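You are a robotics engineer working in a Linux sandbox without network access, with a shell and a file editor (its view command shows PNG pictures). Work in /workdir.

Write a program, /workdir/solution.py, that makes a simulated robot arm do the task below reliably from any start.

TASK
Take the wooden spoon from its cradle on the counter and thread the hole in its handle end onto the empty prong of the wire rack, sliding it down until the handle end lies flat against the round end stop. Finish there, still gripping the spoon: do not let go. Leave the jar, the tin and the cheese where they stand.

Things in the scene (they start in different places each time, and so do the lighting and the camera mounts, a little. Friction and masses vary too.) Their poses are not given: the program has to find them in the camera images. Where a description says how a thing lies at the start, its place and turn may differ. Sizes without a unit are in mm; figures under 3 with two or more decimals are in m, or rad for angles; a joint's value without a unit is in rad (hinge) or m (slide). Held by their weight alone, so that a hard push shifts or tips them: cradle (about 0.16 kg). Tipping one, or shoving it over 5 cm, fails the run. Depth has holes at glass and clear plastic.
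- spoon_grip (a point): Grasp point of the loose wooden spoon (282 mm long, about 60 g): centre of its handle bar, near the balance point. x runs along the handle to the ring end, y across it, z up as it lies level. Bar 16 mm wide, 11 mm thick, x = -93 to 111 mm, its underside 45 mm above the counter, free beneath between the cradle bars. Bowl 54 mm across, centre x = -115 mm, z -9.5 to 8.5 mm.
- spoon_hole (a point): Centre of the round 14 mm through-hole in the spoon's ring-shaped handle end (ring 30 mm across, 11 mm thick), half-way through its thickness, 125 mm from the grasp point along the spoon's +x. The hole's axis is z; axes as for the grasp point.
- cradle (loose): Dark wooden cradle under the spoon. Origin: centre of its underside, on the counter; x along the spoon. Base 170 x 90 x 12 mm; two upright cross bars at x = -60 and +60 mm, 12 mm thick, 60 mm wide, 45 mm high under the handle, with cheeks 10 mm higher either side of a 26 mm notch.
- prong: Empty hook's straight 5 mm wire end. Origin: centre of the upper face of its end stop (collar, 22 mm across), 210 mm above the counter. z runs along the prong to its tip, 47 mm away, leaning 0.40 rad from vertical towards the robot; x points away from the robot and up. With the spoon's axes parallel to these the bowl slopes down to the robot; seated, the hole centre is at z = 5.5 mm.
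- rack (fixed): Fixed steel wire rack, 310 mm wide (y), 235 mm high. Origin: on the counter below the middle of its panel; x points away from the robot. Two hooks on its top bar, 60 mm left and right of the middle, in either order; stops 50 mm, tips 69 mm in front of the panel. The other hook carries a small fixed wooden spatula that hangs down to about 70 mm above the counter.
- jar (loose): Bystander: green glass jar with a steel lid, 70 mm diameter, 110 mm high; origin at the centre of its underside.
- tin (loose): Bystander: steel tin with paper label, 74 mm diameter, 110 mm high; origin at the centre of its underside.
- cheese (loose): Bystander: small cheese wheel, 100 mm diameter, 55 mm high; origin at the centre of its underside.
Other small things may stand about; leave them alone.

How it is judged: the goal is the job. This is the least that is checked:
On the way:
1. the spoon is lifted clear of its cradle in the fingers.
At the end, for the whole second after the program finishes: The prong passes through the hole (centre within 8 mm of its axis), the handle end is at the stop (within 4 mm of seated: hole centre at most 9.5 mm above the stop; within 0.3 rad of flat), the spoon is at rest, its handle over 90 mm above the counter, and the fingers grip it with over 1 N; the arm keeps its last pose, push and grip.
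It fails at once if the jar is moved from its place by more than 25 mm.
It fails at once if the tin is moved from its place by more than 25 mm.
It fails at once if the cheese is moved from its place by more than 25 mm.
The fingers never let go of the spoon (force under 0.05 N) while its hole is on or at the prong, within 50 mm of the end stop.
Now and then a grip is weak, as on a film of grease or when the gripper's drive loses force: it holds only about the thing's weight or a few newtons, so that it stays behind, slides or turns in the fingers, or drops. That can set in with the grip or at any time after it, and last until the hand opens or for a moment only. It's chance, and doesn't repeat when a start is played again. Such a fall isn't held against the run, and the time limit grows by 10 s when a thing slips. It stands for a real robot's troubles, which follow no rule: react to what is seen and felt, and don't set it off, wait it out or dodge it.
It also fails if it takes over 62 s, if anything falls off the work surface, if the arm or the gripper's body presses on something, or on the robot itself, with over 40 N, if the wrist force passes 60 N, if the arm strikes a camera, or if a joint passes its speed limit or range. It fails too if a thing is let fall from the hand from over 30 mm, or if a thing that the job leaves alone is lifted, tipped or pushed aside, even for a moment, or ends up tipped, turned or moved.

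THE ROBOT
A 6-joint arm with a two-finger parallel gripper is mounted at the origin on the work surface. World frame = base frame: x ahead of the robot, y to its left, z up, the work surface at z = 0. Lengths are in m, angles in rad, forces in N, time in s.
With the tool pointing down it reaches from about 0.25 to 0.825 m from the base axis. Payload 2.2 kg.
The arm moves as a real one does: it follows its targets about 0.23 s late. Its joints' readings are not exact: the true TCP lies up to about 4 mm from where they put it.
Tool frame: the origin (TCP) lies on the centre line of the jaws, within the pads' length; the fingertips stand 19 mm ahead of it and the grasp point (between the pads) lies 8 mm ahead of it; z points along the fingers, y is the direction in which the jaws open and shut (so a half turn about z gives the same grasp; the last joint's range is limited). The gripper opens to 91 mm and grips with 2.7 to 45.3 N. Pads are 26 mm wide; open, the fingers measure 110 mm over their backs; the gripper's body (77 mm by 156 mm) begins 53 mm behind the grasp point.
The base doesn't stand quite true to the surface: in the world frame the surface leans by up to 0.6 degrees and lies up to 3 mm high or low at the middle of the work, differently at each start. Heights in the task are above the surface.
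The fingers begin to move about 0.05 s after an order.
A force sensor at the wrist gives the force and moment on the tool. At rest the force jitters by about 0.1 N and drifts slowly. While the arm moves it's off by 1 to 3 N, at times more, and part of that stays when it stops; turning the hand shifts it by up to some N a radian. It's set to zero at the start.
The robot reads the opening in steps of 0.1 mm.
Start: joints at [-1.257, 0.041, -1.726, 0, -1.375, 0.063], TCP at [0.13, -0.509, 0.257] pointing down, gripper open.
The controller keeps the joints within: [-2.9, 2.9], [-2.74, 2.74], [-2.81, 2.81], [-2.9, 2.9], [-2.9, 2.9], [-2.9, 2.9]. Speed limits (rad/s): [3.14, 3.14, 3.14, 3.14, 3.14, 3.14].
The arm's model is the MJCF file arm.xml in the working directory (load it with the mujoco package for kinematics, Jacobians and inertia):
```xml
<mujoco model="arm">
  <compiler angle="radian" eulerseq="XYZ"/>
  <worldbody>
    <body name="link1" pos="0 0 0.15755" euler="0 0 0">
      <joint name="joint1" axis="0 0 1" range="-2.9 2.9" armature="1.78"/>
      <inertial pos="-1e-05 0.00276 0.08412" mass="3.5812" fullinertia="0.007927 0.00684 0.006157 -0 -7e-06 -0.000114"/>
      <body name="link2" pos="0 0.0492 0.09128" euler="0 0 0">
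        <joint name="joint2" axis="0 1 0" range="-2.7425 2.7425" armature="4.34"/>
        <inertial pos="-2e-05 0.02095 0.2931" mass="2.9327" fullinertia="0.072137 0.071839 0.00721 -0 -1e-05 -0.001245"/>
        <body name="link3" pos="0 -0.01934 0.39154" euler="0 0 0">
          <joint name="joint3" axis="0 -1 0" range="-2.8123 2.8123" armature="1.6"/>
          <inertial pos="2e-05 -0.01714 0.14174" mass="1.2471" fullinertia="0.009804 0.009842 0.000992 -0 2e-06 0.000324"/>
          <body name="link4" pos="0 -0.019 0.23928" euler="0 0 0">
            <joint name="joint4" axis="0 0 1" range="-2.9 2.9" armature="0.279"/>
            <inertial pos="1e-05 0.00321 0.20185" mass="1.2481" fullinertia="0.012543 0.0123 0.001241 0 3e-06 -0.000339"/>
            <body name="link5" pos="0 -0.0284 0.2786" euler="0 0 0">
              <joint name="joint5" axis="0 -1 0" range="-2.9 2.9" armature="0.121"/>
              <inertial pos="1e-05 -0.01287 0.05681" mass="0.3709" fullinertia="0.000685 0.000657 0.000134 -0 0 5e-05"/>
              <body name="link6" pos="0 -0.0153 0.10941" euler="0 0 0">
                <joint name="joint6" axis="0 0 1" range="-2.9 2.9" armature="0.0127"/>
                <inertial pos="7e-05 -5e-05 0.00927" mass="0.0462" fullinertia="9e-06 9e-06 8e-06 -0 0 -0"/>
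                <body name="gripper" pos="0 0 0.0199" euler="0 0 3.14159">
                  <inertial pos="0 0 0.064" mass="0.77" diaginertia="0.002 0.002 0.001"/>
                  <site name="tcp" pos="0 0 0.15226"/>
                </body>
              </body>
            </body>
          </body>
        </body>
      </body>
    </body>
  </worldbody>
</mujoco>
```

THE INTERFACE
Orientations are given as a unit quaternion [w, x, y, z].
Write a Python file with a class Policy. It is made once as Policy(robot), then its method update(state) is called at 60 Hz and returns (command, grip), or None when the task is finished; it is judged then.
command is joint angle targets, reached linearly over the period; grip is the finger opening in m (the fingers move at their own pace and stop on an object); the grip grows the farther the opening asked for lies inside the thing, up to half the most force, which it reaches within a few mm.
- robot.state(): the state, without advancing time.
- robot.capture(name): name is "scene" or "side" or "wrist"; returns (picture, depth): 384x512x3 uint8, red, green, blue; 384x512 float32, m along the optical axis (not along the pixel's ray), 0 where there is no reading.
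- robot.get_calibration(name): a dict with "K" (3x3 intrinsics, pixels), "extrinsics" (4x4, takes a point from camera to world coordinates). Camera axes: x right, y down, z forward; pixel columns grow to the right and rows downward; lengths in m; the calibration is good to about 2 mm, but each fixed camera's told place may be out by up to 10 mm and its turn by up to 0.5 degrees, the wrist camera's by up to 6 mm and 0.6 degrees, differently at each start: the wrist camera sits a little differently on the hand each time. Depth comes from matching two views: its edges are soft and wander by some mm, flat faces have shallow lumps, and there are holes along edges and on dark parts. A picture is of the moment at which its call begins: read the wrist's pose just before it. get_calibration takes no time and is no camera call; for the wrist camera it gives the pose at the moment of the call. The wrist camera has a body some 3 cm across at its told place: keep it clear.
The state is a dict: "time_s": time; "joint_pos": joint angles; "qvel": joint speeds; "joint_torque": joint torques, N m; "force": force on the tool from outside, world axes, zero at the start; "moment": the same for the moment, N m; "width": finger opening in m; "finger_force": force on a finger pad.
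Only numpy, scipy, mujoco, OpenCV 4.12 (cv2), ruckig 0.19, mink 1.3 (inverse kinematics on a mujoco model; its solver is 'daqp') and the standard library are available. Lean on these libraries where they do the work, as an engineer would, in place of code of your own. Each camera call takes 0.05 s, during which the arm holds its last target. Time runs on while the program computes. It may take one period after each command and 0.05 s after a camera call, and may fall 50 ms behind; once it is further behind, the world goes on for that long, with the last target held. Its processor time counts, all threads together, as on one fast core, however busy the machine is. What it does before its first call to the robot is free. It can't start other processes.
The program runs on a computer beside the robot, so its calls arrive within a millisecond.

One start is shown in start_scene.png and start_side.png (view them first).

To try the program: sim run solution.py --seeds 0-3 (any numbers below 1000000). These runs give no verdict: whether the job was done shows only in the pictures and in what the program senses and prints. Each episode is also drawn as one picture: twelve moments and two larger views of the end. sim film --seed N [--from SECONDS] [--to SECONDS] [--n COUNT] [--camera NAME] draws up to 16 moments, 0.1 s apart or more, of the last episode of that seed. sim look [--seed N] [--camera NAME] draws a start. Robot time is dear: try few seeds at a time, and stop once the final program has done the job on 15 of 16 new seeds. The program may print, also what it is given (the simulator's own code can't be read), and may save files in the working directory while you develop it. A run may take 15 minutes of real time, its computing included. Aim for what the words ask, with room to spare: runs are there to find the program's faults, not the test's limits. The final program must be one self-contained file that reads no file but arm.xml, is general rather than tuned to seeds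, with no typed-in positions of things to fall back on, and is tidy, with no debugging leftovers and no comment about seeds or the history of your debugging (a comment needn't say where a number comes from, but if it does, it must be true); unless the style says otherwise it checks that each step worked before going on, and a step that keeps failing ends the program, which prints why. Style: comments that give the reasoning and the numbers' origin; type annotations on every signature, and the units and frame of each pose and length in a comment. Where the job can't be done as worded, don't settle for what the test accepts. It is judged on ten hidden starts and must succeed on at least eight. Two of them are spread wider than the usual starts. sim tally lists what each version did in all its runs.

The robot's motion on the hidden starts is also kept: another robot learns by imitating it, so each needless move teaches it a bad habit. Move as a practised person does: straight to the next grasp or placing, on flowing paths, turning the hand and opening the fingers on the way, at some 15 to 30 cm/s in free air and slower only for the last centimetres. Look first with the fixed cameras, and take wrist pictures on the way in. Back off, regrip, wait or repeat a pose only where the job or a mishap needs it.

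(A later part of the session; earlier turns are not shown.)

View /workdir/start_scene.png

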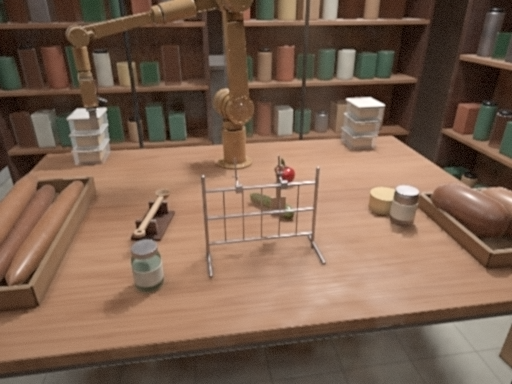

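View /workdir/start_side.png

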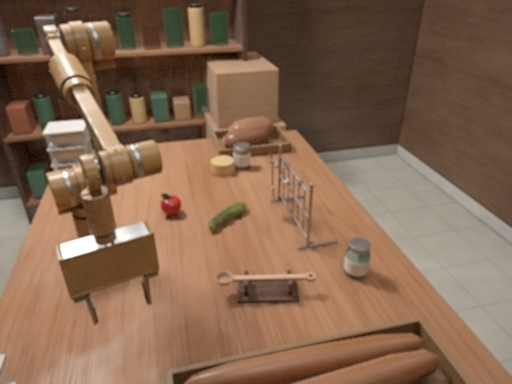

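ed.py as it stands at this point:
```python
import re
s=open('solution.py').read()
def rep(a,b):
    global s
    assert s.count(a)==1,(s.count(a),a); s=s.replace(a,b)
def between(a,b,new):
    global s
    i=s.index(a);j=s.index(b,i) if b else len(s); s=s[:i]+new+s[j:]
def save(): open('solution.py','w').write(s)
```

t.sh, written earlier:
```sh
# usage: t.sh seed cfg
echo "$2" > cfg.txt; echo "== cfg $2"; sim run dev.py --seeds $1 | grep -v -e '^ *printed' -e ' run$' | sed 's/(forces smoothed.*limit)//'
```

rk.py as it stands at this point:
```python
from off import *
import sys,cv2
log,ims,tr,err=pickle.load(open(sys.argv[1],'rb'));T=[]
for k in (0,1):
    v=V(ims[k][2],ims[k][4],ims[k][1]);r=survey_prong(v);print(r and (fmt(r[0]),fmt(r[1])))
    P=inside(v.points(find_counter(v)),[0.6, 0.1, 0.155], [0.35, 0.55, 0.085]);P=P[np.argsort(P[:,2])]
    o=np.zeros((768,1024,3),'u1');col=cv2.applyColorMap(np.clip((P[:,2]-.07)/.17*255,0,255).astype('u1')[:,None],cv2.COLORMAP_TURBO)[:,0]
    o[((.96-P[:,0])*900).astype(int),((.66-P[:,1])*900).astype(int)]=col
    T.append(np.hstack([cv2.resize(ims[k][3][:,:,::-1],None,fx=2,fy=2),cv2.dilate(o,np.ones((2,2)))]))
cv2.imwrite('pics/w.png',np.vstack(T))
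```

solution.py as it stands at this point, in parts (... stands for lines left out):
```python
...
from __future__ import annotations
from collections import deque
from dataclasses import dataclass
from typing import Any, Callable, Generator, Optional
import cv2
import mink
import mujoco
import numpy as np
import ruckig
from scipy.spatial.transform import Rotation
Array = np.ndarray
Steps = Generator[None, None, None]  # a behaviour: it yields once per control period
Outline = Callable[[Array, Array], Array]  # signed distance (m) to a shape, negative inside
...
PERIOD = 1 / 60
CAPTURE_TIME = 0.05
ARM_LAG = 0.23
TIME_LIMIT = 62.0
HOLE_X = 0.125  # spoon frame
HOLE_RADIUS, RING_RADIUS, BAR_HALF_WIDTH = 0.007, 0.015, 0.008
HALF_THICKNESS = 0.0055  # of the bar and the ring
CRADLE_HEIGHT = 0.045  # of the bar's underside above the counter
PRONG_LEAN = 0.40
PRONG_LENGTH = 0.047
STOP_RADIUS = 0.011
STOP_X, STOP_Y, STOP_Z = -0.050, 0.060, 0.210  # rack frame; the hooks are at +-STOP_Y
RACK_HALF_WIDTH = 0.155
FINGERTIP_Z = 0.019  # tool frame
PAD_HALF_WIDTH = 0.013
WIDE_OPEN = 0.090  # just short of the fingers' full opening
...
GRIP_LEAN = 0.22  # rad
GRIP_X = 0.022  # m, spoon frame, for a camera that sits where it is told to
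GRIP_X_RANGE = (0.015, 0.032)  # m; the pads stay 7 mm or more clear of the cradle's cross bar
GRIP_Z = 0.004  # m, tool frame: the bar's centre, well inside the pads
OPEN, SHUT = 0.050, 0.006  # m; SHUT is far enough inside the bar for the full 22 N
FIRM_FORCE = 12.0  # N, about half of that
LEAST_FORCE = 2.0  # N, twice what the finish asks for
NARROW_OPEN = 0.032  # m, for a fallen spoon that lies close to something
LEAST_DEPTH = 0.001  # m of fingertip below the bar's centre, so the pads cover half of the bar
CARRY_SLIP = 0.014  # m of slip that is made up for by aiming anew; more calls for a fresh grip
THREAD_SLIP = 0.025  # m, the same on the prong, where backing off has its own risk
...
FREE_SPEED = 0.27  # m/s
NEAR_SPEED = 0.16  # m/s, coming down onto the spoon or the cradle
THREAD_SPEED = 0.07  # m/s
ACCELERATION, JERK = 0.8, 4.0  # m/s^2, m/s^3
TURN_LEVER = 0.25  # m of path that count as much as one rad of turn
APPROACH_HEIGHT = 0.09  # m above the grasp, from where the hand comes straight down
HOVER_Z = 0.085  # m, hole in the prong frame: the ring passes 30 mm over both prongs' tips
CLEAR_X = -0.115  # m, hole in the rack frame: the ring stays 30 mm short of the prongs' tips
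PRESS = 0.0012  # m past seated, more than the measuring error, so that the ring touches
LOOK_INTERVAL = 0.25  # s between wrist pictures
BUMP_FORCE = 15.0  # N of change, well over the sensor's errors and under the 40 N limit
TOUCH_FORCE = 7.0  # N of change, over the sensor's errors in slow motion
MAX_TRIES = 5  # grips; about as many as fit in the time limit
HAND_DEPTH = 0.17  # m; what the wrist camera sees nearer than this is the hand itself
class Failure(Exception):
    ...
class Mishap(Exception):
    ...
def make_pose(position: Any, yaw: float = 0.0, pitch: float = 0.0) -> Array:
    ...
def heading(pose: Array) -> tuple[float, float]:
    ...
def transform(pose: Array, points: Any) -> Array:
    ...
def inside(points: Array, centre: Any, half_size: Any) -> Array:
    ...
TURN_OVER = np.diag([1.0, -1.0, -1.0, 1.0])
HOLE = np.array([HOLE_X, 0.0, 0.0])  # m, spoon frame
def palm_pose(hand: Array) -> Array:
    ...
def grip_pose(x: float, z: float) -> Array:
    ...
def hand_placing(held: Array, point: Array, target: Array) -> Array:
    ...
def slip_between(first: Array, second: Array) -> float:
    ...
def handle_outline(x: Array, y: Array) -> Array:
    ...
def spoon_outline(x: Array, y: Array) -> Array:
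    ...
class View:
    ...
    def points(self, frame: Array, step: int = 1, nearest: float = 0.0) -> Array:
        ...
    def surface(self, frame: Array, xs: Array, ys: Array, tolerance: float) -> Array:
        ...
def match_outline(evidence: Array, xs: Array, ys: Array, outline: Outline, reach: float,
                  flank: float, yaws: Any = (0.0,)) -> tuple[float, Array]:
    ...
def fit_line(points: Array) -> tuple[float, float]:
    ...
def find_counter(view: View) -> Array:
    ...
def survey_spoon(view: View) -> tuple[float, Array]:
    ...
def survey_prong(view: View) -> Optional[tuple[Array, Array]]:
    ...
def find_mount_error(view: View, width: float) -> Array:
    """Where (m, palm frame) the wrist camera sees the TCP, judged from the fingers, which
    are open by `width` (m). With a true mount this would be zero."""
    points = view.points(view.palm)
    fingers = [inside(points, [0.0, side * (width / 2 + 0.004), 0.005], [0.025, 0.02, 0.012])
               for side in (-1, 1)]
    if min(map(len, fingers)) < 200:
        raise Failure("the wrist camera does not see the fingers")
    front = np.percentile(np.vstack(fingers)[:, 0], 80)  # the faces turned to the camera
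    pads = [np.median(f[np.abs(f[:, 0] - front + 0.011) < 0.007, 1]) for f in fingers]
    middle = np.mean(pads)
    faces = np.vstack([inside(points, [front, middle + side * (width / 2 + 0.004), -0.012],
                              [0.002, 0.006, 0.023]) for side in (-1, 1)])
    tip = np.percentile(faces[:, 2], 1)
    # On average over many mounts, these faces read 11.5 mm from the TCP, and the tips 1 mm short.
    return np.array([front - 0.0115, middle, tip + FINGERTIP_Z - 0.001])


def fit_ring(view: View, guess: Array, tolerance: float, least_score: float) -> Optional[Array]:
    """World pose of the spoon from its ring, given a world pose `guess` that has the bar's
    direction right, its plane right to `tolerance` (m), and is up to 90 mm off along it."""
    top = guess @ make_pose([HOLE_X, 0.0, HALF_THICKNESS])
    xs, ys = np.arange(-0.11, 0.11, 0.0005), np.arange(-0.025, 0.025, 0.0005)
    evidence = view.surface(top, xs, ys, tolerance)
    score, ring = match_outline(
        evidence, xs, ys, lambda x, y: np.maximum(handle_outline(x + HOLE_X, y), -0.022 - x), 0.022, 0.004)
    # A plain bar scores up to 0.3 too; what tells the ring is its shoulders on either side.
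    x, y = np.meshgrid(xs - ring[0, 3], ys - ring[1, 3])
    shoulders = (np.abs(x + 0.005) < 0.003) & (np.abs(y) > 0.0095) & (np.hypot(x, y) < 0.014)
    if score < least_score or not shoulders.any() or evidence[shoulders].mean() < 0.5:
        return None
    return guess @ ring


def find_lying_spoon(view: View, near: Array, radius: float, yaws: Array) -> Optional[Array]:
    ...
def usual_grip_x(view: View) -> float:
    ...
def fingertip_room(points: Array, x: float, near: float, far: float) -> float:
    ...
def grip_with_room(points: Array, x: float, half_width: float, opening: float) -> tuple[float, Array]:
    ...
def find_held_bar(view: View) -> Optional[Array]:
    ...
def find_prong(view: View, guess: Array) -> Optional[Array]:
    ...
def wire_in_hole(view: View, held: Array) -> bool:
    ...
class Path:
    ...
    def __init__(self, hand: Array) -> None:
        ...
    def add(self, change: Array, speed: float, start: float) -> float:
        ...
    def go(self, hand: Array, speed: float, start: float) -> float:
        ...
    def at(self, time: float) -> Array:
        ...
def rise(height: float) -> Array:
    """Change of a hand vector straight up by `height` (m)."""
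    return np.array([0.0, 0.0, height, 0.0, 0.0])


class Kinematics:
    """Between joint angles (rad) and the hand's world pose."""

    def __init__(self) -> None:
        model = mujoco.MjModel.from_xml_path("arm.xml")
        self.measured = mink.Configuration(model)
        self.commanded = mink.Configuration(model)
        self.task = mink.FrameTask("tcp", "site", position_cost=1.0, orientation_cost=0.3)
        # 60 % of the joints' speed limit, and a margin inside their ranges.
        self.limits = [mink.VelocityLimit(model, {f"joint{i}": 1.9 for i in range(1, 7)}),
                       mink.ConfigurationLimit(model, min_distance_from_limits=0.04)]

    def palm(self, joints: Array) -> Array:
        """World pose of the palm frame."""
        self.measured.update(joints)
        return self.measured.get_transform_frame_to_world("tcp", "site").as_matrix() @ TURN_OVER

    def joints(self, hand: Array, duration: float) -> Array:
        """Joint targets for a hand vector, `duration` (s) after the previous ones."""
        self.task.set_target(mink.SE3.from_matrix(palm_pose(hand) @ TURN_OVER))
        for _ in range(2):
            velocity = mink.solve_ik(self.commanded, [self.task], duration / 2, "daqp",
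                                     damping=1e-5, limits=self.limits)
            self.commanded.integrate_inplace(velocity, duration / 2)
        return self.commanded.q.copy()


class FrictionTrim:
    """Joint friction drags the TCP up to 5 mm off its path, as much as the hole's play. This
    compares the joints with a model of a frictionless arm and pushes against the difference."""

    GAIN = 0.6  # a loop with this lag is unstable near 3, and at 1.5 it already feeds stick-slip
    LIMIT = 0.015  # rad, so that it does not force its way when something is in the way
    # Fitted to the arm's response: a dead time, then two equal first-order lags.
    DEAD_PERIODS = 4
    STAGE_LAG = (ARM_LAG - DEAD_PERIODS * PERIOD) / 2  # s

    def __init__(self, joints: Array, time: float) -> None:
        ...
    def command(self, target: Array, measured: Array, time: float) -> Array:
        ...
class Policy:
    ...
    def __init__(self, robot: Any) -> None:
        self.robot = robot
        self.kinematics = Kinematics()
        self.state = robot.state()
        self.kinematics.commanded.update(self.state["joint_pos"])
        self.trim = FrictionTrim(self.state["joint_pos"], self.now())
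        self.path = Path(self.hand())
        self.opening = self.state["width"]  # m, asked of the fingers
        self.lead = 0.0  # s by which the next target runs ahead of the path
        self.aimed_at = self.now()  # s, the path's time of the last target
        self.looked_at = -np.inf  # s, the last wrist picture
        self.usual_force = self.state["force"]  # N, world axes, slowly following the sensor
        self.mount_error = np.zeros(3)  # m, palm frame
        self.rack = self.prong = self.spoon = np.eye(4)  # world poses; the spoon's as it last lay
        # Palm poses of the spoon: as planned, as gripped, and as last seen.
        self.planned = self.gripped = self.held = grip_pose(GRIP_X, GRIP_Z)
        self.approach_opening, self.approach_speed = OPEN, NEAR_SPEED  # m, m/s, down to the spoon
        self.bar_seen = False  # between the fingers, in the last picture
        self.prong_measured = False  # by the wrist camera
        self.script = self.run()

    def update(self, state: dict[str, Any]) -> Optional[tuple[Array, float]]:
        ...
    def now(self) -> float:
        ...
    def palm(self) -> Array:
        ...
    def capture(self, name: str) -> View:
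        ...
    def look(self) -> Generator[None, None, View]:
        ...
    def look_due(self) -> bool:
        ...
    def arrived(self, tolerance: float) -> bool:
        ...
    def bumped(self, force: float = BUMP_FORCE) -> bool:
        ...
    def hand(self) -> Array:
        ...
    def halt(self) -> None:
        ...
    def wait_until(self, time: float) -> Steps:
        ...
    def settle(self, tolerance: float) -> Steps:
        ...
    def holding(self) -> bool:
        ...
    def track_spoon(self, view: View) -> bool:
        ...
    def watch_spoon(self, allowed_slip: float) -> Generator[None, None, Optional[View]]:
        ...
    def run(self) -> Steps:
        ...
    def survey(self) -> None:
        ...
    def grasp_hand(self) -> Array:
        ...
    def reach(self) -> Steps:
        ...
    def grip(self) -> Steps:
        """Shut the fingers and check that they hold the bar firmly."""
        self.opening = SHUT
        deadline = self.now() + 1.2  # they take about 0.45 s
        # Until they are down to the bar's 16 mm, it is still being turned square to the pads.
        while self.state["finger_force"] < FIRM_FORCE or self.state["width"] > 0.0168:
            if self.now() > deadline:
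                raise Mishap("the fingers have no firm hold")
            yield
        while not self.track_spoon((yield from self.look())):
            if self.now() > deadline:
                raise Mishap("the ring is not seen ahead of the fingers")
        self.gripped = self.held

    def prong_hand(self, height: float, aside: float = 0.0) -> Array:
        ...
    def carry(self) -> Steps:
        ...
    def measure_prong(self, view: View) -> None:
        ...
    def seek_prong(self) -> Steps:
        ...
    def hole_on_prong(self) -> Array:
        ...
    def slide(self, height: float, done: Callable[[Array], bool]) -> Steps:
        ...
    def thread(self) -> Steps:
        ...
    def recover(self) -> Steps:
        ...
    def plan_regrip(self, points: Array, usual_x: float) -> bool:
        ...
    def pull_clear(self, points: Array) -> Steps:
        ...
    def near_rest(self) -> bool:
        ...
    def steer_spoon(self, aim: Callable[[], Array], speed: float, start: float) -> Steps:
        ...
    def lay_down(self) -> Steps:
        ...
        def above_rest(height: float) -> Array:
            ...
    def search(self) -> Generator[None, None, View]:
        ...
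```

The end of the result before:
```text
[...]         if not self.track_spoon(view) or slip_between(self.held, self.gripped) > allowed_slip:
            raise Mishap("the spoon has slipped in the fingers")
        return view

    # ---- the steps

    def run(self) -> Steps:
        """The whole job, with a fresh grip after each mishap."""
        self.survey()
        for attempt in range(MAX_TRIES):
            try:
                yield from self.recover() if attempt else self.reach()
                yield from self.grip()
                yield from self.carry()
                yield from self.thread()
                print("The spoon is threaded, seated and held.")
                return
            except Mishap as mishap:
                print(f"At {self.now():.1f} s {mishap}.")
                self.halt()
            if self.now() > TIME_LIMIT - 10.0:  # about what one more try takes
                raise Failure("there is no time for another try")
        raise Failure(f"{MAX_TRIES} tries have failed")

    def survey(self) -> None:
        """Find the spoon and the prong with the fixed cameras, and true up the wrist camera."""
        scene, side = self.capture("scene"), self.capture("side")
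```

```bash
cd /workdir; python - <<'E'
from ed import *
between("        deadline = self.now() + 1.2  # they take","        self.gripped = self.held",'''        deadline = self.now() + 1.0  # they take about 0.45 s
        while True:
            # Until they are down to the bar's 16 mm, it is still being turned square to the pads.
            if self.state["width"] <= 0.0168:
                if self.state["finger_force"] >= FIRM_FORCE:
                    break
                deadline = min(deadline, self.now() + 0.2)  # a sound grip builds up in half that
            if self.now() > deadline:
                raise Mishap("the fingers have no firm hold")
            yield
        # A second picture allows for a spoon that is still rocking in the first.
        if not (self.track_spoon((yield from self.look())) or self.track_spoon((yield from self.look()))):
            raise Mishap("the ring is not seen ahead of the fingers")
''')
between("    # On average over many mounts","\n\ndef fit_ring",'''    # Averaged over a dozen mounts, these faces read 11 mm from the TCP and the tips 1.5 mm short.
    return np.array([front - 0.011, middle, tip + FINGERTIP_Z - 0.0015])
''')
rep("# a loop with this lag is unstable near 3, and at 1.5 it already feeds stick-slip","# a loop with this lag is unstable near 3, and feeds stick-slip well before that")
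save()
E
python - <<'E'
import pickle,glob
o=[]
for f in glob.glob('/workdir/d/r*.pkl'):
    try: log=pickle.load(open(f,'rb'))[0]
    except Exception: continue
    t0=next(l[0]['time_s'] for l in log if l[0]['width']<=.0168);t1=next(l[0]['time_s'] for l in log if l[0]['width']<=.0168 and l[0]['finger_force']>=12);o.append(round(t1-t0,2))
print(sorted(o))
E
sim run solution.py --seeds 100-115 | sed 's/(forces smoothed.*limit)//' | grep -v printed
```

```text
[0.02, 0.02, 0.02, 0.02, 0.02, 0.02, 0.02, 0.02, 0.02, 0.02, 0.02, 0.02, 0.02, 0.02, 0.02, 0.02, 0.02, 0.02, 0.02, 0.02, 0.02, 0.02, 0.02, 0.02, 0.02, 0.02, 0.02, 0.02, 0.02, 0.02, 0.02, 0.02]
seed 100: ran (11.7 s, 0.17 s of it while the program computed)
  peaks : {'wrist_N': 2.2, 'joint_speed': 0.33}
    At 4.4 s the grip has gone weak.
    The spoon is threaded, seated and held.
seed 101: ran (10.24 s, 0.17 s of it while the program computed)
  peaks : {'wrist_N': 2.53, 'joint_speed': 0.25}
    The spoon is threaded, seated and held.
seed 102: ran (9.47 s, 0.19 s of it while the program computed)
  peaks : {'wrist_N': 2.68, 'joint_speed': 0.42}
    The spoon is threaded, seated and held.
seed 103: ran (9.5 s, 0.13 s of it while the program computed)
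  peaks : {'wrist_N': 1.86, 'joint_speed': 0.51}
    The spoon is threaded, seated and held.
seed 104: ran (9.92 s, 0.17 s of it while the program computed)
  peaks : {'wrist_N': 3.1, 'joint_speed': 0.23}
    The spoon is threaded, seated and held.
seed 105: ran (9.32 s, 0.2 s of it while the program computed)
  peaks : {'wrist_N': 1.76, 'joint_speed': 0.32}
    The spoon is threaded, seated and held.
seed 106: ran (9.42 s, 0.17 s of it while the program computed)
  peaks : {'wrist_N': 2.85, 'joint_speed': 0.41}
    The spoon is threaded, seated and held.
seed 107: ran (10.14 s, 0.16 s of it while the program computed)
  peaks : {'wrist_N': 2.98, 'joint_speed': 0.38}
    The spoon is threaded, seated and held.
seed 108: ran (8.94 s, 0.16 s of it while the program computed)
  peaks : {'wrist_N': 2.57, 'joint_speed': 0.21}
    The spoon is threaded, seated and held.
seed 109: ran (10.87 s, 0.17 s of it while the program computed)
  peaks : {'wrist_N': 2.85, 'joint_speed': 0.36}
    At 4.4 s the grip has gone weak.
    The spoon is threaded, seated and held.
seed 110: ran (10.63 s, 0.15 s of it while the program computed)
  peaks : {'wrist_N': 2.43, 'joint_speed': 0.44}
    The spoon is threaded, seated and held.
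seed 111: ran (9.51 s, 0.17 s of it while the program computed)
  peaks : {'wrist_N': 1.52, 'joint_speed': 0.55}
    The spoon is threaded, seated and held.
seed 112: ran (9.59 s, 0.16 s of it while the program computed)
  peaks : {'wrist_N': 1.77, 'joint_speed': 0.35}
    The spoon is threaded, seated and held.
seed 113: ran (9.66 s, 0.24 s of it while the program computed)
  peaks : {'wrist_N': 2.2, 'joint_speed': 0.4}
    The spoon is threaded, seated and held.
seed 114: ran (9.95 s, 0.23 s of it while the program computed)
  peaks : {'wrist_N': 1.84, 'joint_speed': 0.54}
    The spoon is threaded, seated and held.
seed 115: ran (9.78 s, 0.18 s of it while the program computed)
  peaks : {'wrist_N': 2.64, 'joint_speed': 0.59}
    The spoon is threaded, seated and held.
seed 100 drawn, picture: /workdir/pics/film_95_100.png
seed 101 drawn, picture: /workdir/pics/film_95_101.png
seed 102 drawn, picture: /workdir/pics/film_95_102.png
seed 103 drawn, picture: /workdir/pics/film_95_103.png
seed 104 drawn, picture: /workdir/pics/film_95_104.png
seed 105 drawn, picture: /workdir/pics/film_95_105.png
seed 106 drawn, picture: /workdir/pics/film_95_106.png
seed 107 drawn, picture: /workdir/pics/film_95_107.png
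seed 108 drawn, picture: /workdir/pics/film_95_108.png
seed 109 drawn, picture: /workdir/pics/film_95_109.png
seed 110 drawn, picture: /workdir/pics/film_95_110.png
seed 111 drawn, picture: /workdir/pics/film_95_111.png
seed 112 drawn, picture: /workdir/pics/film_95_112.png
seed 113 drawn, picture: /workdir/pics/film_95_113.png
seed 114 drawn, picture: /workdir/pics/film_95_114.png
seed 115 drawn, picture: /workdir/pics/film_95_115.png
16 run
```

```bash
cd /workdir; python - <<'E'
import cv2,numpy as np
T=[]
for s in range(100,116):
    im=cv2.imread(f'pics/film_95_{s}.png');w=im[675:855,210:410];sd=im[760:1060,760:1040]
    t=np.hstack([cv2.resize(w,(222,200)).repeat(1,0),cv2.resize(sd,(280,300))[:200]]);t=np.vstack([t,np.hstack([np.zeros((100,222,3),'u1'),sd[200:]])])
    cv2.putText(t,str(s),(10,260),0,1,(0,255,0),2);T.append(t)
cv2.imwrite('pics/w.png',np.vstack([np.hstack(T[i:i+4]) for i in range(0,16,4)]))
E
sim tally | tail -30; grep -n "print(\|seed\|pickle" solution.py; python -m pyflakes solution.py 2>/dev/null; wc -l solution.py
```

View /workdir/pics/w.png

View /workdir/pics/film_95_100.png

```text
version 1, probe.py: 4 runs, on seeds 0-3; peak wrist force 0 N, highest fall 0 mm, largest shift of a thing to be left alone 0 mm
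version 2, probe.py: 12 runs, on seeds 0-11; peak wrist force 0 N, highest fall 0 mm, largest shift of a thing to be left alone 0 mm
version 3, ex.py: 2 runs, on seeds 0-1; peak wrist force 2 N, highest fall 0 mm, largest shift of a thing to be left alone 0 mm
version 4, dev.py: 4 runs, on seeds 0-3; peak wrist force 3 N, highest fall 0 mm, largest shift of a thing to be left alone 0 mm
version 5, dev.py: 8 runs, on seeds 2-9; peak wrist force 4 N, highest fall 1 mm, largest shift of a thing to be left alone 0 mm
version 6, dev.py: 29 runs, on seeds 5-7,10-25,30-37; peak wrist force 24 N, highest fall 141 mm, largest shift of a thing to be left alone 1 mm
version 7, dev.py: 4 runs, on seeds 31,35-36,38; peak wrist force 40 N, highest fall 121 mm, largest shift of a thing to be left alone 4 mm
version 8, dev.py: 8 runs, on seeds 31,39-44; peak wrist force 26 N, highest fall 130 mm, largest shift of a thing to be left alone 0 mm
version 9, devg.py: 3 runs, on seeds 10-12; peak wrist force 3 N, highest fall 0 mm, largest shift of a thing to be left alone 0 mm
version 10, devg.py: 3 runs, on seeds 10-12; peak wrist force 3 N, highest fall 0 mm, largest shift of a thing to be left alone 0 mm
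version 11, devg.py: 2 runs, on seeds 45-46; peak wrist force 3 N, highest fall 0 mm, largest shift of a thing to be left alone 0 mm
version 12, solution.py as it stands: 16 runs, on seeds 100-115; peak wrist force 3 N, highest fall 0 mm, largest shift of a thing to be left alone 0 mm
564:            print(f"Giving up: {failure}.")
679:                print("The spoon is threaded, seated and held.")
682:                print(f"At {self.now():.1f} s {mishap}.")
991 solution.py
```

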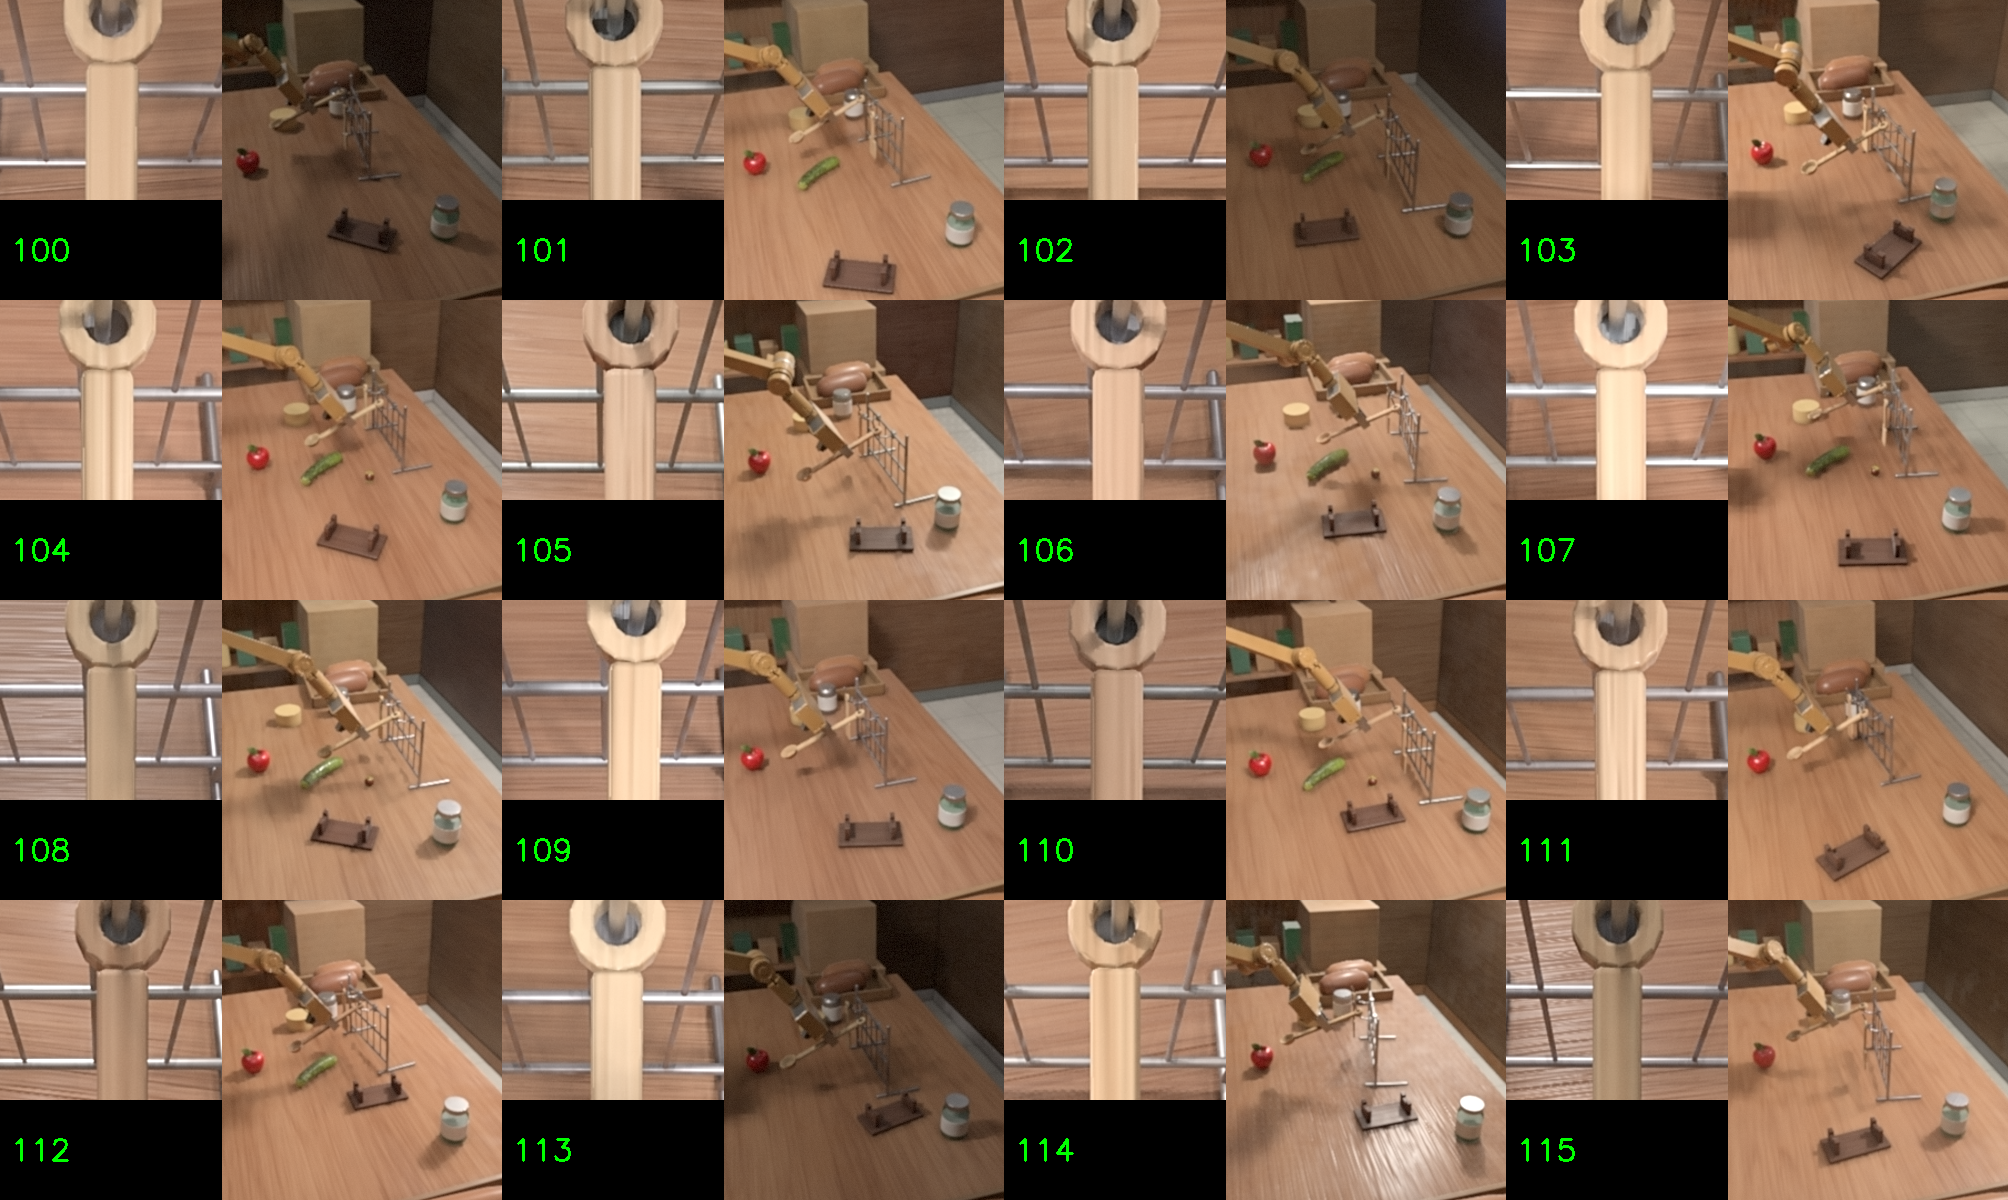

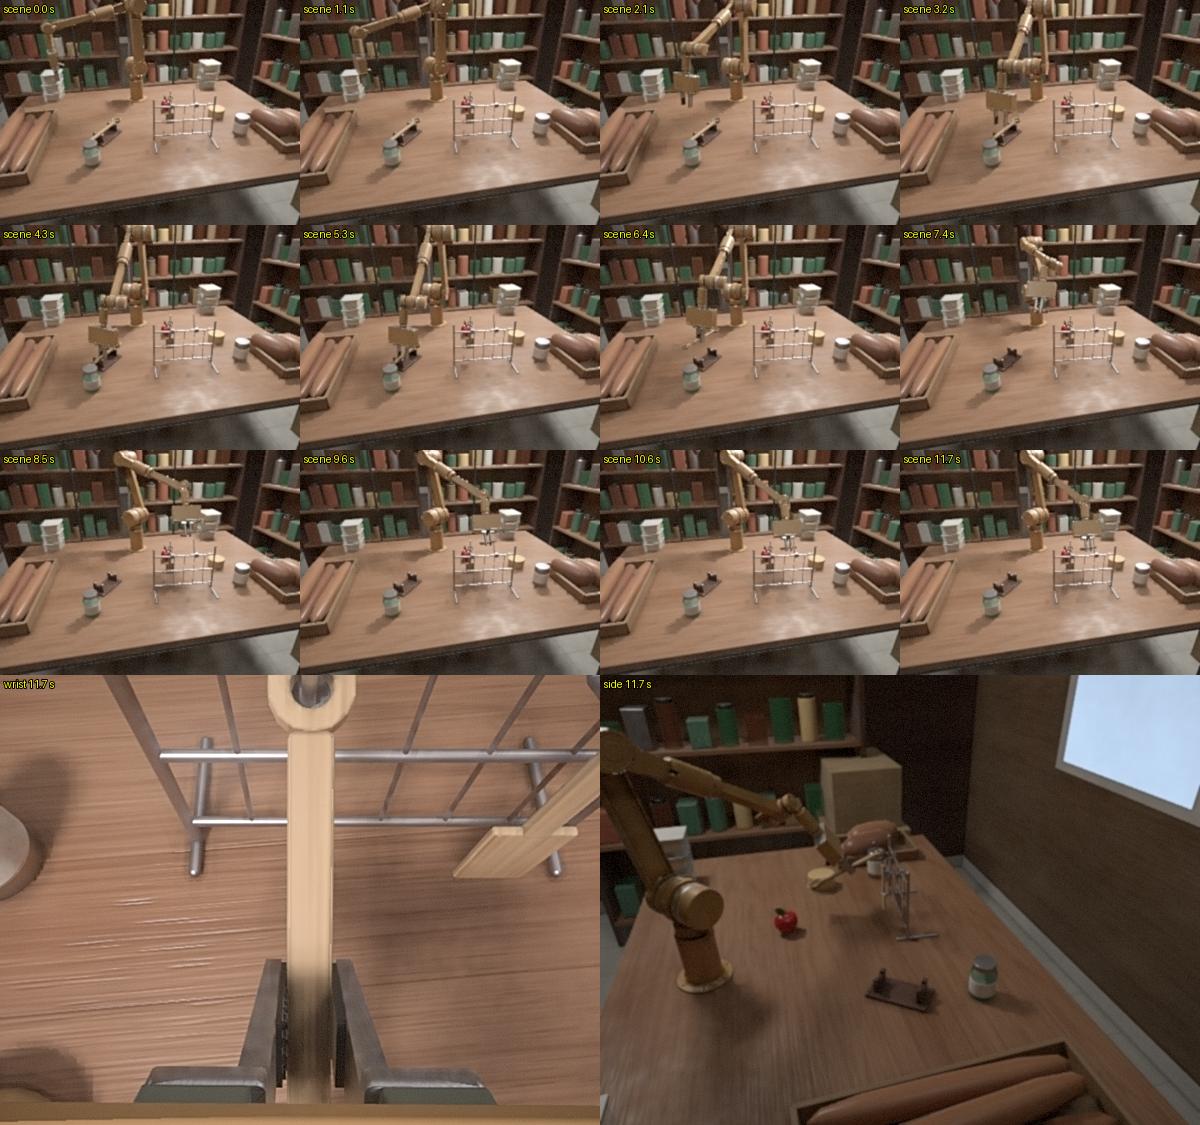

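```bash
cd /workdir; rm -rf d __pycache__ cfg.txt t.sh probe.py v.py v2.py u.py ex.py off.py ev.py ed.py dev.py devg.py an.py lag.py pr.py sh.py rk.py rk2.py gr.py wi.py cl.py lat.py; ls; python -B -c "import solution"
```

```text
arm.xml
pics
solution.py
start_scene.png
start_side.png
```

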